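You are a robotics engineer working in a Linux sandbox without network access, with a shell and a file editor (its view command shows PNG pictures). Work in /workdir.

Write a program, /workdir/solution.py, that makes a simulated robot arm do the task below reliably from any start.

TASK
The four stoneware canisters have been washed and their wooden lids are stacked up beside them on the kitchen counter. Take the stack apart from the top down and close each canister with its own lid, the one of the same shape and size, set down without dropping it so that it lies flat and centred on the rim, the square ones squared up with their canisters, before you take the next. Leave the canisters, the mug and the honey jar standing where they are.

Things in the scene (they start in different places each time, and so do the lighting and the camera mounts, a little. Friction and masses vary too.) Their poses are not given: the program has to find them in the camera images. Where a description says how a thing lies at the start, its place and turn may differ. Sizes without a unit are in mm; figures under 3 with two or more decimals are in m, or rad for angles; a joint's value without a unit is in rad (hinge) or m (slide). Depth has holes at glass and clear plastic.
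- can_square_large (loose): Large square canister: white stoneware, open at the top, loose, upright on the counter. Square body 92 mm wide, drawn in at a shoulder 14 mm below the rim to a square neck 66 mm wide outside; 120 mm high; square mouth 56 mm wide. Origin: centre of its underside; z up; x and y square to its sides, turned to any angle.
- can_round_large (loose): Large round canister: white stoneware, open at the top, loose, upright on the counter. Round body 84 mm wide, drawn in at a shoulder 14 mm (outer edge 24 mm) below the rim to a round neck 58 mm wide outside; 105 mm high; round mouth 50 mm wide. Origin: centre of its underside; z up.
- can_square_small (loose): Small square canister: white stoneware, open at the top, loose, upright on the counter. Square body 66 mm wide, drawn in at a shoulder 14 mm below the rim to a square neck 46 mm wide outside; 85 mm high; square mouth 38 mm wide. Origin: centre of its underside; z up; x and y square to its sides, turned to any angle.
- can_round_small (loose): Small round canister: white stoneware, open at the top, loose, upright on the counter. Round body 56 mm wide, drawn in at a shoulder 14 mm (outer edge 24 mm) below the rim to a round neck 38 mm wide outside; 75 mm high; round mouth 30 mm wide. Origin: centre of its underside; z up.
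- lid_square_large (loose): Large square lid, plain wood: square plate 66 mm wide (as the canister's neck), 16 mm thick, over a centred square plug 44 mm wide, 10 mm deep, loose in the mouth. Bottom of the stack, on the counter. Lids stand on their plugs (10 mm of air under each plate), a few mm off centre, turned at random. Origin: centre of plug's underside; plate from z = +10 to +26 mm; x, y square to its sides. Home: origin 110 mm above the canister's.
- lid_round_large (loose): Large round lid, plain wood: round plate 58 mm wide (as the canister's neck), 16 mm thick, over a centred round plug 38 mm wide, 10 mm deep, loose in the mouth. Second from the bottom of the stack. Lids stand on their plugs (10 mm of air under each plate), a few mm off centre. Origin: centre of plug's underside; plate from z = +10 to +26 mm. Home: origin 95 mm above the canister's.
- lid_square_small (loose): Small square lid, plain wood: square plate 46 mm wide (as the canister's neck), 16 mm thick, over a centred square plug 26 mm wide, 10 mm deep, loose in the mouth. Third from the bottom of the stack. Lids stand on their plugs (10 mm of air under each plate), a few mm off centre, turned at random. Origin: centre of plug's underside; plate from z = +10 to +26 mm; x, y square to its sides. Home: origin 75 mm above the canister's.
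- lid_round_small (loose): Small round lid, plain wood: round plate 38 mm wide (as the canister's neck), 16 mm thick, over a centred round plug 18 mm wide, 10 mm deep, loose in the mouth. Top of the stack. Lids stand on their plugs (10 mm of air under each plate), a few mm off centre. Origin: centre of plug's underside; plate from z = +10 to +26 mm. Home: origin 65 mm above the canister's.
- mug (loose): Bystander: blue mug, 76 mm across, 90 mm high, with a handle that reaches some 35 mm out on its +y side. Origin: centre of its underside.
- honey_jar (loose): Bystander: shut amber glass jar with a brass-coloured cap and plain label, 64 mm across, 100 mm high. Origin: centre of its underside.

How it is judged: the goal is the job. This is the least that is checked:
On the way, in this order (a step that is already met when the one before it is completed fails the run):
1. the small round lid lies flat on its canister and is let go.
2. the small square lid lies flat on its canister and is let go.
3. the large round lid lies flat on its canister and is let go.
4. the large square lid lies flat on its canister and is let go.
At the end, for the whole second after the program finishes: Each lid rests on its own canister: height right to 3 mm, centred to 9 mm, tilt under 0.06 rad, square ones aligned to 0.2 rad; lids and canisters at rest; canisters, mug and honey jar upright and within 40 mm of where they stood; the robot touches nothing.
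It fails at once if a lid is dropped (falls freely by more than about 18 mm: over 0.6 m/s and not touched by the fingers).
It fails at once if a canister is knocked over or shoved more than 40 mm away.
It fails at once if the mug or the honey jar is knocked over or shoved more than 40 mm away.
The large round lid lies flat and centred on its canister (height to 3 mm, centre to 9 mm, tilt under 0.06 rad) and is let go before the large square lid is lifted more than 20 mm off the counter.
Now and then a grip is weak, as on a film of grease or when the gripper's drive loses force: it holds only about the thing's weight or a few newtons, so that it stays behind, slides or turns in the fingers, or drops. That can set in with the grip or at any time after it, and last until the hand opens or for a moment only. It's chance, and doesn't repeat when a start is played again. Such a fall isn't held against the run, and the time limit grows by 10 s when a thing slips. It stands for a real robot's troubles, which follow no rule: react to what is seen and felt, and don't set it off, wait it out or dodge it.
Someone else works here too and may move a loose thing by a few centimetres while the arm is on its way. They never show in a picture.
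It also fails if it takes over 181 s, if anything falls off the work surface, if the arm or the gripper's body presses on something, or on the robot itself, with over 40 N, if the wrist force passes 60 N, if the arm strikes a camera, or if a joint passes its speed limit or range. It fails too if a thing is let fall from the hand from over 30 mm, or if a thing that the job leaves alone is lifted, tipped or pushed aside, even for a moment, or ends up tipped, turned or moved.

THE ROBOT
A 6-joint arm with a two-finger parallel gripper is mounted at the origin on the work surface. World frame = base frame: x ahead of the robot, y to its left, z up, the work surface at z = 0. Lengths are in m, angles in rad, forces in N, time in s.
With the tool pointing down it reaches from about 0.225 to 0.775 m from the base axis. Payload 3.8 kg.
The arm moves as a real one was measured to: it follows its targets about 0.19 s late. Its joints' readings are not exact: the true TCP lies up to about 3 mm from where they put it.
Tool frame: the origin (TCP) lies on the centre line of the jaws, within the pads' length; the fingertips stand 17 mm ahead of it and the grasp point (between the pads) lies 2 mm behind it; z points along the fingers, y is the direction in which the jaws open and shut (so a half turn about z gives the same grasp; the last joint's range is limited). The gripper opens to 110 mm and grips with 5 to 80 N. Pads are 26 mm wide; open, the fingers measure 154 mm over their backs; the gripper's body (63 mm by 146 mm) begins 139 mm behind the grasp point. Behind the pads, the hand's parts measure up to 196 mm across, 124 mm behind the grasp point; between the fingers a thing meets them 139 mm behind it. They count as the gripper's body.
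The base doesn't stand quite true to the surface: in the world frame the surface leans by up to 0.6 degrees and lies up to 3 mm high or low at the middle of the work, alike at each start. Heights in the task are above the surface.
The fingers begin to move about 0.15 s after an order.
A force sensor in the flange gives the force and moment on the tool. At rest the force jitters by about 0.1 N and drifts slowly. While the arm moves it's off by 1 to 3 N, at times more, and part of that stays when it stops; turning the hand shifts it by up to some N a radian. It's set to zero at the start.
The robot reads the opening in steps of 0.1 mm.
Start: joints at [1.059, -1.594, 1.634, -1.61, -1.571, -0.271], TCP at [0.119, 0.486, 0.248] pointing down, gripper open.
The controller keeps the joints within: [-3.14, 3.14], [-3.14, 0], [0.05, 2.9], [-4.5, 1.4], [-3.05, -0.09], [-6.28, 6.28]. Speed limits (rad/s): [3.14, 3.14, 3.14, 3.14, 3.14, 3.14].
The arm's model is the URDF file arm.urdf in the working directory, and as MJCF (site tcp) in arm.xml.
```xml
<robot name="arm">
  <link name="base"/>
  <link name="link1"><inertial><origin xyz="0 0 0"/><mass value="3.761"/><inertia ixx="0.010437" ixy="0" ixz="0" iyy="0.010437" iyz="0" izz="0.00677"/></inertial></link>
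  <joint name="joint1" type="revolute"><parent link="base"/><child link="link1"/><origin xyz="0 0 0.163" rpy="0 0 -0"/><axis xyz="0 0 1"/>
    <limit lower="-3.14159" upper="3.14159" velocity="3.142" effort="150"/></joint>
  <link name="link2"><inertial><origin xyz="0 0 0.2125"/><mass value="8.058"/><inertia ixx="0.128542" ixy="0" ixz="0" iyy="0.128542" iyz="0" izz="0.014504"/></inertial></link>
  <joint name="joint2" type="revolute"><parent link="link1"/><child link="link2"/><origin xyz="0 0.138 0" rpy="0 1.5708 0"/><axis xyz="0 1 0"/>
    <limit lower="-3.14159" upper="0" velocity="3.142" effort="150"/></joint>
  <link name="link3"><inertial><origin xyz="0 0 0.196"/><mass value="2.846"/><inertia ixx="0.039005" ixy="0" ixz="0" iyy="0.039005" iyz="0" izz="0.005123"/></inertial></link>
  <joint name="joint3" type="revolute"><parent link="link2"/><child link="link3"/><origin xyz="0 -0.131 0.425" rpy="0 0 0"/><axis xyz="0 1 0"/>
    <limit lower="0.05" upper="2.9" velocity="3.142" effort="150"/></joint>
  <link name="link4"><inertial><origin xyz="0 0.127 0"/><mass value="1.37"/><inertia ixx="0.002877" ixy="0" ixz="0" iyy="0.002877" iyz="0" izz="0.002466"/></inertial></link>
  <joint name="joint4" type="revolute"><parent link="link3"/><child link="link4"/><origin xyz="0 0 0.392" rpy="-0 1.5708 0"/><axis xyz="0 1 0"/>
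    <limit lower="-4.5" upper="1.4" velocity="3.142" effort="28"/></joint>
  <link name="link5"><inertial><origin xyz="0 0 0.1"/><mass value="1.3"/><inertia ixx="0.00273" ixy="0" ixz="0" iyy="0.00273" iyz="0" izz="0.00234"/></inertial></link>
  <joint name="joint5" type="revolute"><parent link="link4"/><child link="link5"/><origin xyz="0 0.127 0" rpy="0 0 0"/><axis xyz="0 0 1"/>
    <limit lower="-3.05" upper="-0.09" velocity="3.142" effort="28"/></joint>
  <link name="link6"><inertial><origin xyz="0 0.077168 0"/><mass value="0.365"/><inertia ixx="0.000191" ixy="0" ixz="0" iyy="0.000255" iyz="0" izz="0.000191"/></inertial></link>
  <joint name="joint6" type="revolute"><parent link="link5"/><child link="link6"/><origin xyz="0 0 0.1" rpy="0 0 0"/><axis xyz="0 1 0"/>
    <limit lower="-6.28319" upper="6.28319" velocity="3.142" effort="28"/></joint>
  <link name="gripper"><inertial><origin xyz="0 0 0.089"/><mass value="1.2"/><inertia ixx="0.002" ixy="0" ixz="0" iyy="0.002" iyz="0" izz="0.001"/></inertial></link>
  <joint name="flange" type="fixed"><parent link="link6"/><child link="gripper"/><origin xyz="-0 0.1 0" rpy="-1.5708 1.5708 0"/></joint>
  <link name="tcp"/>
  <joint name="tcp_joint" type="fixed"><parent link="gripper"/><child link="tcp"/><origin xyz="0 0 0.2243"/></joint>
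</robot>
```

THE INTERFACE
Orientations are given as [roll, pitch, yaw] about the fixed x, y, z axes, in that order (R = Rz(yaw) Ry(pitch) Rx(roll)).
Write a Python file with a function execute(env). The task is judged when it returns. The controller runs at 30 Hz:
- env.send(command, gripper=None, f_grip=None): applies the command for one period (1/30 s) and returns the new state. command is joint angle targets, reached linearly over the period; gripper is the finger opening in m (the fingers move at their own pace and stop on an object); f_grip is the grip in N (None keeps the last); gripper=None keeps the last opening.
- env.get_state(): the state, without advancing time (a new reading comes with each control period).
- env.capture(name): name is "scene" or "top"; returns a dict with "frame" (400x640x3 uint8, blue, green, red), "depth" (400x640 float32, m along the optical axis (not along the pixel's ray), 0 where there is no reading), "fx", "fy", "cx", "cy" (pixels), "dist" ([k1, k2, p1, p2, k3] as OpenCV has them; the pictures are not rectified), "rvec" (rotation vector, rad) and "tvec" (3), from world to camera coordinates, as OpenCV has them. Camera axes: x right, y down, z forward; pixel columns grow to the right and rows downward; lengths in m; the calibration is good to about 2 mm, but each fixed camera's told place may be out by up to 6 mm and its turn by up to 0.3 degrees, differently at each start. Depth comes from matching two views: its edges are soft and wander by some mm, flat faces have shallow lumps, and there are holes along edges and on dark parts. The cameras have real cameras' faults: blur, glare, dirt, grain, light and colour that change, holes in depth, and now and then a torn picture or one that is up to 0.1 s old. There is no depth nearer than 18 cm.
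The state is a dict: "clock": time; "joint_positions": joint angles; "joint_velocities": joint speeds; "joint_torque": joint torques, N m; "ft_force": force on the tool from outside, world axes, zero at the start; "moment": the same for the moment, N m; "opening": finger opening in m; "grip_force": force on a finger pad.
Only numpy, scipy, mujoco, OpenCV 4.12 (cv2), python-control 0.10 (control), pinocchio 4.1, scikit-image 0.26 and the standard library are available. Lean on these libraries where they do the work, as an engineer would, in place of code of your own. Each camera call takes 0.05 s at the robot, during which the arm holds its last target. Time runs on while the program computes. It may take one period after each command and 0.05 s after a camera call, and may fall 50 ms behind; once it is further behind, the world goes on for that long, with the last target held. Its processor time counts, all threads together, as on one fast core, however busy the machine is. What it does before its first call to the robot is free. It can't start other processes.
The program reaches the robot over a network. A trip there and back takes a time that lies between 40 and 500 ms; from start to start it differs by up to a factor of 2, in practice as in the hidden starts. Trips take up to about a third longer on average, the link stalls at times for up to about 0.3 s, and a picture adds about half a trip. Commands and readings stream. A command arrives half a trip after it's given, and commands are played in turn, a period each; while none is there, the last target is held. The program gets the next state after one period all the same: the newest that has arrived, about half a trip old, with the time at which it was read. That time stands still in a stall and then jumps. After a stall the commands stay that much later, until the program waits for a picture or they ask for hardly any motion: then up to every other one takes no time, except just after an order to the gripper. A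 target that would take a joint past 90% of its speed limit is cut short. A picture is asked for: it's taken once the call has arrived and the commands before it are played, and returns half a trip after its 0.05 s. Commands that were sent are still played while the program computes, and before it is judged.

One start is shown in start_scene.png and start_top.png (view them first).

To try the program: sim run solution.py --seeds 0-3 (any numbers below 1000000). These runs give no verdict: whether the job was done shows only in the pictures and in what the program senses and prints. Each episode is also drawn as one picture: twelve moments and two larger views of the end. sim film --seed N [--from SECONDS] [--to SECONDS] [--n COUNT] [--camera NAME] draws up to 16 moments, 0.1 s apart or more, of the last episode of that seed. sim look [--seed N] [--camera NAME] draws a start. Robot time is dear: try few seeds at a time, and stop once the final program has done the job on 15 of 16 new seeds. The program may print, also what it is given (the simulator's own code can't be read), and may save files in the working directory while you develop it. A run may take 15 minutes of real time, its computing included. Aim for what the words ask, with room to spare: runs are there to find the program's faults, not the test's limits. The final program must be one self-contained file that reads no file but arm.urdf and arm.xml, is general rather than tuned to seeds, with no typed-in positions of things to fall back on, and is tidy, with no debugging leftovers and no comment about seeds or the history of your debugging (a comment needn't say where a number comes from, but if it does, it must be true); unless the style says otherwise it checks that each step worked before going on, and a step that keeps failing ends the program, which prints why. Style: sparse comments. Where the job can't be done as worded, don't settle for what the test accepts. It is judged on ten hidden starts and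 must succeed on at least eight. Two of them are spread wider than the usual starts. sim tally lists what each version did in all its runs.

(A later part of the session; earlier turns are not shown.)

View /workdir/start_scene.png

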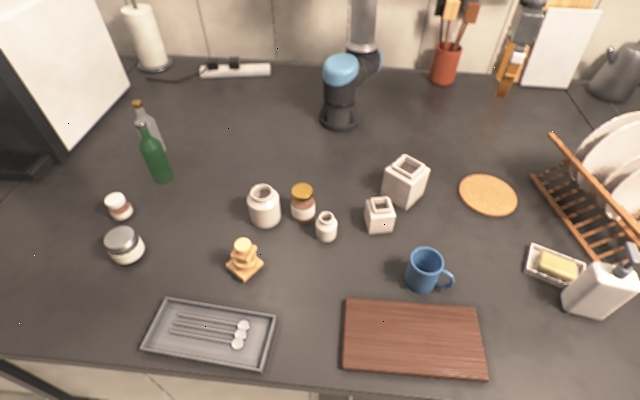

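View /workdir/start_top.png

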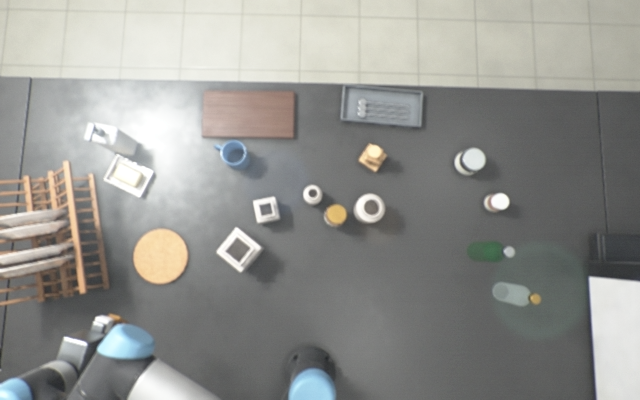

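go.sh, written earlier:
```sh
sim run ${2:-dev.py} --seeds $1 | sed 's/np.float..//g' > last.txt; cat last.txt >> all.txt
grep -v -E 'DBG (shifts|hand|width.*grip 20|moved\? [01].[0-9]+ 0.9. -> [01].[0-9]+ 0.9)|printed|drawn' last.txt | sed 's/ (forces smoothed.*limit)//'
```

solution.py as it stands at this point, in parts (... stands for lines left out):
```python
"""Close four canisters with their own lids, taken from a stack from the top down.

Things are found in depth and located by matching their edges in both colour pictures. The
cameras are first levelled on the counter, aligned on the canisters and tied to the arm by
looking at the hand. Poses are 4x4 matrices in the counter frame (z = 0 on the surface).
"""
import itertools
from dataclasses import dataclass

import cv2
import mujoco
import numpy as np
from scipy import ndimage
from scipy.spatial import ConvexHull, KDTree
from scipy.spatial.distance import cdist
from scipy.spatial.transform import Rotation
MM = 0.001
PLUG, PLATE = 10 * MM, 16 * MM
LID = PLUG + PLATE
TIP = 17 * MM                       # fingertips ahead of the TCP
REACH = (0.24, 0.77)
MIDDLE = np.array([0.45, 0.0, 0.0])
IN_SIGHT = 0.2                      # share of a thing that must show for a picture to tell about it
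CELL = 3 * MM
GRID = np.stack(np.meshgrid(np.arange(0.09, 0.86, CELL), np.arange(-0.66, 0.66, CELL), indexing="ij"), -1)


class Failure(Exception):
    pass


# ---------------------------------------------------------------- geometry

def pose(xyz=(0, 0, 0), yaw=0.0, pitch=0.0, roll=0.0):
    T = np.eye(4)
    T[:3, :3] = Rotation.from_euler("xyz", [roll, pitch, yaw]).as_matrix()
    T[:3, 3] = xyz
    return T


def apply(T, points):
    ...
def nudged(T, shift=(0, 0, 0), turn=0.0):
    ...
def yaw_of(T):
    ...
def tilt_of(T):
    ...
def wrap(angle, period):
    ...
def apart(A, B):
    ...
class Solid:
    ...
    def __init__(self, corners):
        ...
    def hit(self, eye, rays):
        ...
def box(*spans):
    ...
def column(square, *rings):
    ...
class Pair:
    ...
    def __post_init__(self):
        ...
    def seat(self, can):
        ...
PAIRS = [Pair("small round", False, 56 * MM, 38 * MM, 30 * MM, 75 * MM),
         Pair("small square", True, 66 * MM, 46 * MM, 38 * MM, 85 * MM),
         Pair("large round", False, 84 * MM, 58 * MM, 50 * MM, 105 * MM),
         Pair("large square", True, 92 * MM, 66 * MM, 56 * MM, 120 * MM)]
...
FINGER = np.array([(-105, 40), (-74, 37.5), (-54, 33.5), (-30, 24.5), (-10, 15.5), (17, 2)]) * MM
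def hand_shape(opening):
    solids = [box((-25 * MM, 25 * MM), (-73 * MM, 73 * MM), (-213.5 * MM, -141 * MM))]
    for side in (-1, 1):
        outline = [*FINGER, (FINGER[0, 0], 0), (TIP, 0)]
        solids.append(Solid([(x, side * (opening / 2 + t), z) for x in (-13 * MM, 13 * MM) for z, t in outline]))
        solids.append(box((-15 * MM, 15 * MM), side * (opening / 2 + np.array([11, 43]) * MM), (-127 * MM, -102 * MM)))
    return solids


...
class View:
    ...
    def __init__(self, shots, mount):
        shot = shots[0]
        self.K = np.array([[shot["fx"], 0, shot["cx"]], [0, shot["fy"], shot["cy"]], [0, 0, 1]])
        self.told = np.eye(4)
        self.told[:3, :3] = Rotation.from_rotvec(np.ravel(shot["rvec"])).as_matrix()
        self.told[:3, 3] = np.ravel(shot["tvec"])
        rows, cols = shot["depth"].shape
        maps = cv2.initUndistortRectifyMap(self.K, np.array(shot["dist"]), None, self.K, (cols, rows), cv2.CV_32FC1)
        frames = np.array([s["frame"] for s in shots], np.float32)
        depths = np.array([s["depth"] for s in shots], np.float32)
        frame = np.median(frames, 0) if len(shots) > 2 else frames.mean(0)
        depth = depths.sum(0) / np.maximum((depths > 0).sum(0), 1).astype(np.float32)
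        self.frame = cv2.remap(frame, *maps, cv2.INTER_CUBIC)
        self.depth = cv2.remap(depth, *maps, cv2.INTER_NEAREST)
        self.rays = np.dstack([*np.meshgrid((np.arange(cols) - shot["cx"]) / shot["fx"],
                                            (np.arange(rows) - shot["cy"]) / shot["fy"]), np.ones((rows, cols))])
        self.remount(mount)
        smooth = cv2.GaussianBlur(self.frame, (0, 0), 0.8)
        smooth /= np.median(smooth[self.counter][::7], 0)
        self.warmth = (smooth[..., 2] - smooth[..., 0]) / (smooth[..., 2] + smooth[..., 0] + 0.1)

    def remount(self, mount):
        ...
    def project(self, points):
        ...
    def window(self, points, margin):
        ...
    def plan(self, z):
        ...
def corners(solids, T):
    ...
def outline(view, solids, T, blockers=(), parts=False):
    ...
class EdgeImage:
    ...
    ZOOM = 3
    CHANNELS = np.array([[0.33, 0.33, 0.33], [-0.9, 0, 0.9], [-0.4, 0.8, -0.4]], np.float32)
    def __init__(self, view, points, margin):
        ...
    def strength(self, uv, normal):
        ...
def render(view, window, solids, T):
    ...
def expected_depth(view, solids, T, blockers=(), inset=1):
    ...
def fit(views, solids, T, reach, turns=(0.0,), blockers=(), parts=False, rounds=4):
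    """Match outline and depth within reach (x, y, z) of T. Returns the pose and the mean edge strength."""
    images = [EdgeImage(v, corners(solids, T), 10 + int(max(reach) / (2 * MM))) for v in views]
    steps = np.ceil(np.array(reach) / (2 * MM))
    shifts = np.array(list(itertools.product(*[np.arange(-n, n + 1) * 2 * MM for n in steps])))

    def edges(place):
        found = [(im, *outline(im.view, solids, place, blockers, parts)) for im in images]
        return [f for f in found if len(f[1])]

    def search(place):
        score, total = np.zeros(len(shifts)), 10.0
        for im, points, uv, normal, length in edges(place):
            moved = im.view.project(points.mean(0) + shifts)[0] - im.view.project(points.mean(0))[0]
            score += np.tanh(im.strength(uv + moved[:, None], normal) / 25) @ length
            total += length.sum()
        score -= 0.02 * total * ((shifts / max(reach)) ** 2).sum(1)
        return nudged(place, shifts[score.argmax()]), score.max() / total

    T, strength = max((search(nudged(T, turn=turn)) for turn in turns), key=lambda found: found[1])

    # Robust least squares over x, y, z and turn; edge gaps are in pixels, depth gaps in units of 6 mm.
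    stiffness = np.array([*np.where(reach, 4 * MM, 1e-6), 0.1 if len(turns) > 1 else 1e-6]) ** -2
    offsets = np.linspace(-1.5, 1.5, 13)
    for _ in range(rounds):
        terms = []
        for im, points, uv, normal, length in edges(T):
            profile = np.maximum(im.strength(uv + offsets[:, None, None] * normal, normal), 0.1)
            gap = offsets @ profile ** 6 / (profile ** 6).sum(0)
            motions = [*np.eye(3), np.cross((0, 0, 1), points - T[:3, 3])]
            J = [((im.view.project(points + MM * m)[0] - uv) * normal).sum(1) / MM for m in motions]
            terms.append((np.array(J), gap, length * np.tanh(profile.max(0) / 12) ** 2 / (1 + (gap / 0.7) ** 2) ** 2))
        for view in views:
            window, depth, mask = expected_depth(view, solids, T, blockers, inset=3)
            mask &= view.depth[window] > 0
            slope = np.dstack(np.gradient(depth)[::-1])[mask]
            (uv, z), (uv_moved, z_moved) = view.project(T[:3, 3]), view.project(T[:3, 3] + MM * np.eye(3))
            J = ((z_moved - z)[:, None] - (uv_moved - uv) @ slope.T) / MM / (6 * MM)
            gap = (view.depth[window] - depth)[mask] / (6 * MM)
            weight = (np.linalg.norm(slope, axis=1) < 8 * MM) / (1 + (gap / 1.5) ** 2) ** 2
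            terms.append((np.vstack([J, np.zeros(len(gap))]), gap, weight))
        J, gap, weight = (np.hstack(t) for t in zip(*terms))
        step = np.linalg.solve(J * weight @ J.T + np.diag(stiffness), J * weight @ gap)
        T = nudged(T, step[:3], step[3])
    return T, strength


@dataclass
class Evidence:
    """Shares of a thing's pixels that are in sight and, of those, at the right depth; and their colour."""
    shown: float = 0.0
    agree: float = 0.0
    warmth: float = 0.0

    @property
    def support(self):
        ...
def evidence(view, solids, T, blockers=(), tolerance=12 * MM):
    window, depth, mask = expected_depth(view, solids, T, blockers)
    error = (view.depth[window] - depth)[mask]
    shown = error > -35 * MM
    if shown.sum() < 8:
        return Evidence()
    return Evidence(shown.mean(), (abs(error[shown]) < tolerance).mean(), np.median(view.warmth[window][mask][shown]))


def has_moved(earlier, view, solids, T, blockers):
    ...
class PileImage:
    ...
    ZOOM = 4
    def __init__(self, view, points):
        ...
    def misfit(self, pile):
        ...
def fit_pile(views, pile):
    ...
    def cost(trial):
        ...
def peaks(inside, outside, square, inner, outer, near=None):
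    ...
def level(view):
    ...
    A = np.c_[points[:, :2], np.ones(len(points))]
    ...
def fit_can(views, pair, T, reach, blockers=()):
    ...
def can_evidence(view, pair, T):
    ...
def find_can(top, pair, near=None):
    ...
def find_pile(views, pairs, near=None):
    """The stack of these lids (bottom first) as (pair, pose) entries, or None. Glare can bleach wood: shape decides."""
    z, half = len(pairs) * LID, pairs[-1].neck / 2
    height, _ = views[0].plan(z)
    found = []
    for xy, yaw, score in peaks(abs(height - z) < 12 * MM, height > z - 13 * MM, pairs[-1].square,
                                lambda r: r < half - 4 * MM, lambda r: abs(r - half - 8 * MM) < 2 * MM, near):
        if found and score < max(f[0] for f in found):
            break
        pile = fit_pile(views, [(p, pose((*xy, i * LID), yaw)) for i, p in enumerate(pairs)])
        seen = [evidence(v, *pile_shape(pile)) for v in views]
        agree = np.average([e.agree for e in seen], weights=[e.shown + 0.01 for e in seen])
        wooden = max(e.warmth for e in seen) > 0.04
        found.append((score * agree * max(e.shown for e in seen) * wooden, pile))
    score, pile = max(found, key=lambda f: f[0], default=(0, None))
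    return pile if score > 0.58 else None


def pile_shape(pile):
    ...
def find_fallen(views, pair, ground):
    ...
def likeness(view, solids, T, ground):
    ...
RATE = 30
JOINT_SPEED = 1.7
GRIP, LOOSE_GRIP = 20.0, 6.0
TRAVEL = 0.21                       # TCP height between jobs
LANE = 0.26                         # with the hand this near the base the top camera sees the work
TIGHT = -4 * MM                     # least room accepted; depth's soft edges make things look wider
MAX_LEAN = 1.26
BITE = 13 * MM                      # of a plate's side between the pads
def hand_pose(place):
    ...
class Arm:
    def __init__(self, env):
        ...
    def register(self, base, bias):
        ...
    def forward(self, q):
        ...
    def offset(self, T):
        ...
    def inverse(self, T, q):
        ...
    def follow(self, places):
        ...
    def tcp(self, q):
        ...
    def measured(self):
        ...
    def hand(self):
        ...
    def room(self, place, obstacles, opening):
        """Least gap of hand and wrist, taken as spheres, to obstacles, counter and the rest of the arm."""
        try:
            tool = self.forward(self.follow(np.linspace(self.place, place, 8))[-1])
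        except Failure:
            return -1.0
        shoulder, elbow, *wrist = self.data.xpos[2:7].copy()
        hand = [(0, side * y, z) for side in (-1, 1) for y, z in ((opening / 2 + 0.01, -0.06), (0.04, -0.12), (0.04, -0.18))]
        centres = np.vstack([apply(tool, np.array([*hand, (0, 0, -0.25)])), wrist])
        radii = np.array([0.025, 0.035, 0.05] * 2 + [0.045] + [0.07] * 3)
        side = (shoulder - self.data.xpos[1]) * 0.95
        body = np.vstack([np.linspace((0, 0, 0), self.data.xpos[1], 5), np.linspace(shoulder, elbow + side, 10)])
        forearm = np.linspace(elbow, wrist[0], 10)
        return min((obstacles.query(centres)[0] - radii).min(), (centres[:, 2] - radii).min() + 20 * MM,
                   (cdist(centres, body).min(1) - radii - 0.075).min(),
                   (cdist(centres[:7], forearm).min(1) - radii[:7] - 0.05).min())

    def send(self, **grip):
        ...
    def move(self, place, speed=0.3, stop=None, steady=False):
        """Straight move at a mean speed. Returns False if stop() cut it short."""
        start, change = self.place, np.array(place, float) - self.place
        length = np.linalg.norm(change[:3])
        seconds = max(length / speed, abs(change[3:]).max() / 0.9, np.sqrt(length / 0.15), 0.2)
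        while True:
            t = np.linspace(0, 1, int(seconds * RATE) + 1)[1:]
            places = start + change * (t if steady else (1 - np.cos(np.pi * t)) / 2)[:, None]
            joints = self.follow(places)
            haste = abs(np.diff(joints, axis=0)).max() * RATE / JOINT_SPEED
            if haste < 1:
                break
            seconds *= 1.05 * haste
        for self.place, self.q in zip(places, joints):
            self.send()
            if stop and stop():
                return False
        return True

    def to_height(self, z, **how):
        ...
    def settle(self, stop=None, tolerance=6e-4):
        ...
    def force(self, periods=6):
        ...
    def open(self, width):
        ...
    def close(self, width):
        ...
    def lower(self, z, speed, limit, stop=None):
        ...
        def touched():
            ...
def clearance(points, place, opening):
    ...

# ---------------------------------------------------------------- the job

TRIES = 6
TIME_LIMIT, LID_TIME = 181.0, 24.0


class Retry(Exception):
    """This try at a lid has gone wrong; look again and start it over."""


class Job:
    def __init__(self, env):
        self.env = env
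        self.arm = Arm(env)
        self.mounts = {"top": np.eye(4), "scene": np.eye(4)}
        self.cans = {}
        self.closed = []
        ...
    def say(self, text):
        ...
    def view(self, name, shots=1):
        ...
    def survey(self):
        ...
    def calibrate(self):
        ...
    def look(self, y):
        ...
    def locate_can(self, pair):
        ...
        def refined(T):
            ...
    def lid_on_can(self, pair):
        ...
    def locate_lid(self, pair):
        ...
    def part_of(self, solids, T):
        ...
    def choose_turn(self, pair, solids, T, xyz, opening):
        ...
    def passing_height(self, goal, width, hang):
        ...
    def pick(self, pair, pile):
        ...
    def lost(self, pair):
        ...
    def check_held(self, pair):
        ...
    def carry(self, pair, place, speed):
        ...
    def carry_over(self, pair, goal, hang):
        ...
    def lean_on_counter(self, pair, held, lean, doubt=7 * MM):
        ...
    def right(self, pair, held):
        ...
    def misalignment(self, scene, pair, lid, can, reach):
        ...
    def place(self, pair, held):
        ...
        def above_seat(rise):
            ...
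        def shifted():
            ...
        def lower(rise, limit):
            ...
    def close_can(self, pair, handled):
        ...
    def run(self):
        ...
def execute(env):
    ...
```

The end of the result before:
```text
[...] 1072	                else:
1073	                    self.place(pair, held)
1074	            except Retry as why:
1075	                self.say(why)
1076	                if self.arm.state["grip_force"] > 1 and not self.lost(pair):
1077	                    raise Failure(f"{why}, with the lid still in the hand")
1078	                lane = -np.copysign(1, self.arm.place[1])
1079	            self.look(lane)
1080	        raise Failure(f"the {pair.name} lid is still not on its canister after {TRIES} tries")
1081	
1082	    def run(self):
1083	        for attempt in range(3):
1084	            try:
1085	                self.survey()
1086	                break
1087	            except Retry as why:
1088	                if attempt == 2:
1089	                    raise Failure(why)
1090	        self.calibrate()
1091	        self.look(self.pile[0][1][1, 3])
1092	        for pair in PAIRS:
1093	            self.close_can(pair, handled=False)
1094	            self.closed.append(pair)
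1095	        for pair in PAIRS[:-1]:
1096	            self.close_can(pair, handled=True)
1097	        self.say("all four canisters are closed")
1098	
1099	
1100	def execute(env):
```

```bash
cd /workdir; python - <<'E'
s=open('solution.py').read()
def rep(a,b):
    global s
    assert s.count(a)==1,a
    s=s.replace(a,b)
rep('''        wooden = max(e.warmth for e in seen) > 0.04
''','')
rep(" * wooden, pile))",", pile))")
rep("    warmth: float = 0.0\n","")
rep("at the right depth; and their colour.","at the right depth.")
rep(", np.median(view.warmth[window][mask][shown]))",")")
rep('''        for self.place, self.q in zip(places, joints):
''','''        for waypoint, q in zip(places, joints):
            self.place, self.q = waypoint, q
''')
rep('''        outline = [*FINGER, (FINGER[0, 0], 0), (TIP, 0)]
        solids.append(Solid([(x, side * (opening / 2 + t), z) for x in (-13 * MM, 13 * MM) for z, t in outline]))''','''        wedge = [*FINGER, (FINGER[0, 0], 0), (TIP, 0)]
        solids.append(Solid([(x, side * (opening / 2 + t), z) for x in (-13 * MM, 13 * MM) for z, t in wedge]))''')
rep('''class Failure(Exception):
    pass
''','''class Failure(Exception):
    """The job cannot go on."""


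class Retry(Exception):
    """This try has gone wrong; look again and start it over."""
''')
rep('''class Retry(Exception):
    """This try at a lid has gone wrong; look again and start it over."""


''','')
rep("Things are found in depth and located by matching their edges in both colour pictures. The\ncameras are first levelled on the counter, aligned on the canisters and tied to the arm by\nlooking at the hand.","Things are found in depth and located by matching their outline and depth in both cameras. The\ncameras are first levelled on the counter, aligned on the canisters and tied to the arm by\nlooking at the hand.")
rep("        self.warmth = (smooth","        # Warmth runs from blue (-1) through the counter's grey (0) to orange.\n        self.warmth = (smooth")
rep("""        hand = [(0, side * y, z) for side in (-1, 1) for y, z in ((opening / 2 + 0.01, -0.06), (0.04, -0.12), (0.04, -0.18))]
""","""        half = ((opening / 2 + 0.01, -0.06), (0.04, -0.12), (0.04, -0.18))
        hand = [(0, side * y, z) for side in (-1, 1) for y, z in half]
""")
rep("""        side = (shoulder - self.data.xpos[1]) * 0.95
        body = np.vstack([np.linspace((0, 0, 0), self.data.xpos[1], 5), np.linspace(shoulder, elbow + side, 10)])""","""        hub = self.data.xpos[1]
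        body = np.vstack([np.linspace((0, 0, 0), hub, 5), np.linspace(shoulder, elbow + 0.95 * (shoulder - hub), 10)])""")
open('solution.py','w').write(s)
E
cat > t18.py <<'E'
exec(open('t16.py').read().split('T=[]')[0])
R=[]
for f in sorted(glob.glob('data/s_*')):
    j=Job(E(pickle.load(open(f,'rb')))); j.survey(); V=j.views; pairs=PAIRS[::-1]; z,half=.104,.019; h,_=V[0].plan(z); r=[]
    for xy,yaw,score in peaks(abs(h-z)<.012,h>z-.013,False,lambda r:r<half-.004,lambda r:abs(r-half-.008)<.002):
        pile=fit_pile(V,[(p,pose((*xy,i*LID),yaw)) for i,p in enumerate(pairs)]); seen=[evidence(v,*pile_shape(pile)) for v in V]
        r.append(score*np.average([e.agree for e in seen],weights=[e.shown+.01 for e in seen])*max(e.shown for e in seen))
    r=sorted(r)[::-1]+[0]; R.append(r[:2])
R=np.array(R); print('true min',R[:,0].min(),'other max',R[:,1].max())
E
OMP_NUM_THREADS=1 python t18.py; awk 'length>125' solution.py; bash go.sh 200-207 solution.py
```

```text
true min 0.7733327918953582 other max 0.5484659760598155
                lid, _ = fit(self.views, pair.lid[:1], lid, (4 * MM, 4 * MM, 6 * MM), pair.turns[3:10] if pair.square else (0.0,))
seed 200: ran (110.37 s, 3.81 s of it while the program computed)
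  peaks: {'wrist_N': 22.97, 'joint_speed': 0.52}
      36.0 s  the lid has shifted in the fingers
      42.3 s  the small round lid lies 3.6 mm off centre, -1.3 mm high, turned -0.00 rad
      62.9 s  the small square lid lies 1.0 mm off centre, -0.4 mm high, turned +0.07 rad
      84.6 s  the large round lid lies 2.2 mm off centre, -0.7 mm high, turned +0.00 rad
     108.5 s  the large square lid lies 1.2 mm off centre, +0.2 mm high, turned +0.01 rad
     108.5 s  the small round lid lies 2.2 mm off centre, -1.4 mm high, turned -0.00 rad
     108.5 s  the small square lid lies 1.7 mm off centre, -0.5 mm high, turned +0.07 rad
     108.5 s  the large round lid lies 1.9 mm off centre, -1.0 mm high, turned +0.00 rad
     108.5 s  all four canisters are closed
seed 201: ran (116.37 s, 3.88 s of it while the program computed)
  peaks: {'wrist_N': 14.85, 'joint_speed': 0.5}
      40.6 s  the small round lid lies 0.6 mm off centre, -1.0 mm high, turned +0.00 rad
      59.9 s  the lid has shifted in the fingers
      65.6 s  the small square lid lies 0.4 mm off centre, -0.2 mm high, turned -0.01 rad
      87.3 s  the large round lid lies 1.8 mm off centre, -1.4 mm high, turned +0.00 rad
      94.6 s  the grip is weak; gripping again
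      96.7 s  the grip is weak; gripping again
     114.4 s  the large square lid lies 1.4 mm off centre, +0.2 mm high, turned +0.00 rad
     114.4 s  the small round lid lies 1.5 mm off centre, -0.2 mm high, turned +0.00 rad
     114.4 s  the small square lid lies 1.2 mm off centre, -0.5 mm high, turned -0.01 rad
     114.4 s  the large round lid lies 2.3 mm off centre, -2.0 mm high, turned +0.00 rad
     114.4 s  all four canisters are closed
seed 202: ran (123.18 s, 3.73 s of it while the program computed)
  peaks: {'wrist_N': 21.89, 'joint_speed': 0.49}
      44.8 s  the small round lid lies 1.1 mm off centre, +0.5 mm high, turned +0.00 rad
      68.7 s  the small square lid lies 1.7 mm off centre, +0.3 mm high, turned -0.01 rad
      76.3 s  the grip is weak; gripping again
      96.3 s  the large round lid lies 2.9 mm off centre, -0.1 mm high, turned +0.00 rad
     103.8 s  the grip is weak; gripping again
     121.2 s  the large square lid lies 1.6 mm off centre, +0.0 mm high, turned -0.03 rad
     121.2 s  the small round lid lies 1.6 mm off centre, +0.2 mm high, turned -0.00 rad
     121.2 s  the small square lid lies 2.8 mm off centre, +1.6 mm high, turned -0.02 rad
     121.2 s  the large round lid lies 1.9 mm off centre, -0.1 mm high, turned +0.00 rad
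     121.2 s  all four canisters are closed
seed 203: ran (110.61 s, 3.66 s of it while the program computed)
  peaks: {'wrist_N': 26.25, 'joint_speed': 0.43}
      40.9 s  the small round lid lies 1.2 mm off centre, +0.0 mm high, turned -0.00 rad
      62.5 s  the small square lid lies 1.6 mm off centre, +0.4 mm high, turned -0.03 rad
      86.4 s  the large round lid lies 1.1 mm off centre, -0.6 mm high, turned -0.00 rad
     108.7 s  the large square lid lies 1.8 mm off centre, -0.2 mm high, turned -0.04 rad
     108.7 s  the small round lid lies 1.3 mm off centre, -0.6 mm high, turned -0.00 rad
     108.7 s  the small square lid lies 2.3 mm off centre, -0.4 mm high, turned -0.03 rad
     108.7 s  the large round lid lies 0.9 mm off centre, +0.2 mm high, turned -0.00 rad
     108.7 s  all four canisters are closed
seed 204: ran (115.01 s, 3.82 s of it while the program computed)
  peaks: {'wrist_N': 26.66, 'joint_speed': 0.47}
      41.4 s  the small round lid lies 0.7 mm off centre, -1.0 mm high, turned -0.00 rad
      63.5 s  the small square lid lies 2.8 mm off centre, -0.9 mm high, turned -0.08 rad
      88.0 s  the large round lid lies 3.5 mm off centre, -1.7 mm high, turned +0.00 rad
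     113.1 s  the large square lid lies 0.6 mm off centre, -0.8 mm high, turned +0.01 rad
     113.1 s  the small round lid lies 1.1 mm off centre, -1.5 mm high, turned +0.00 rad
     113.1 s  the small square lid lies 1.9 mm off centre, -0.3 mm high, turned -0.01 rad
     113.1 s  the large round lid lies 2.1 mm off centre, -1.0 mm high, turned +0.00 rad
     113.1 s  all four canisters are closed
seed 205: ran (106.51 s, 3.66 s of it while the program computed)
  peaks: {'wrist_N': 15.01, 'joint_speed': 0.46}
      38.3 s  the small round lid lies 0.9 mm off centre, -0.7 mm high, turned -0.00 rad
      46.1 s  the grip is weak; gripping again
      57.9 s  the lid has shifted in the fingers
      63.1 s  the small square lid lies 2.3 mm off centre, -0.8 mm high, turned +0.00 rad
      83.3 s  the large round lid lies 1.0 mm off centre, -0.1 mm high, turned +0.00 rad
     104.6 s  the large square lid lies 1.1 mm off centre, +0.5 mm high, turned -0.02 rad
     104.6 s  the small round lid lies 1.7 mm off centre, -1.1 mm high, turned +0.00 rad
     104.6 s  the small square lid lies 2.8 mm off centre, -0.5 mm high, turned +0.02 rad
     104.6 s  the large round lid lies 0.4 mm off centre, +0.3 mm high, turned +0.00 rad
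     104.6 s  all four canisters are closed
seed 206: ran (106.45 s, 3.63 s of it while the program computed)
  peaks: {'wrist_N': 21.57, 'joint_speed': 0.44}
      37.8 s  the small round lid lies 3.9 mm off centre, +0.1 mm high, turned -0.00 rad
      58.3 s  the small square lid lies 0.5 mm off centre, -0.7 mm high, turned -0.02 rad
      64.9 s  the grip is weak; gripping again
      66.9 s  the grip is weak; gripping again
      82.8 s  the large round lid lies 1.7 mm off centre, -0.0 mm high, turned +0.00 rad
     104.6 s  the large square lid lies 2.7 mm off centre, -1.7 mm high, turned +0.03 rad
     104.6 s  the small round lid lies 3.1 mm off centre, -2.0 mm high, turned -0.00 rad
     104.6 s  the small square lid lies 0.7 mm off centre, -0.8 mm high, turned +0.03 rad
     104.6 s  the large round lid lies 0.9 mm off centre, -0.3 mm high, turned -0.00 rad
     104.6 s  all four canisters are closed
seed 207: ran (117.79 s, 4.11 s of it while the program computed)
  peaks: {'wrist_N': 16.89, 'joint_speed': 0.39}
      22.6 s  the grip is weak; gripping again
      38.5 s  the small round lid lies 1.5 mm off centre, +0.1 mm high, turned +0.00 rad
      58.8 s  the small square lid lies 2.6 mm off centre, +0.2 mm high, turned +0.01 rad
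      66.1 s  the grip is weak; gripping again
      68.5 s  the large round lid slipped from the fingers
      93.5 s  the large round lid lies 1.4 mm off centre, -0.4 mm high, turned +0.00 rad
     115.8 s  the large square lid lies 0.5 mm off centre, -0.8 mm high, turned +0.00 rad
     115.8 s  the small round lid lies 1.8 mm off centre, -1.4 mm high, turned +0.00 rad
     115.8 s  the small square lid lies 1.9 mm off centre, -1.0 mm high, turned +0.01 rad
     115.8 s  the large round lid lies 0.7 mm off centre, -0.4 mm high, turned +0.00 rad
     115.8 s  all four canisters are closed
8 run
```

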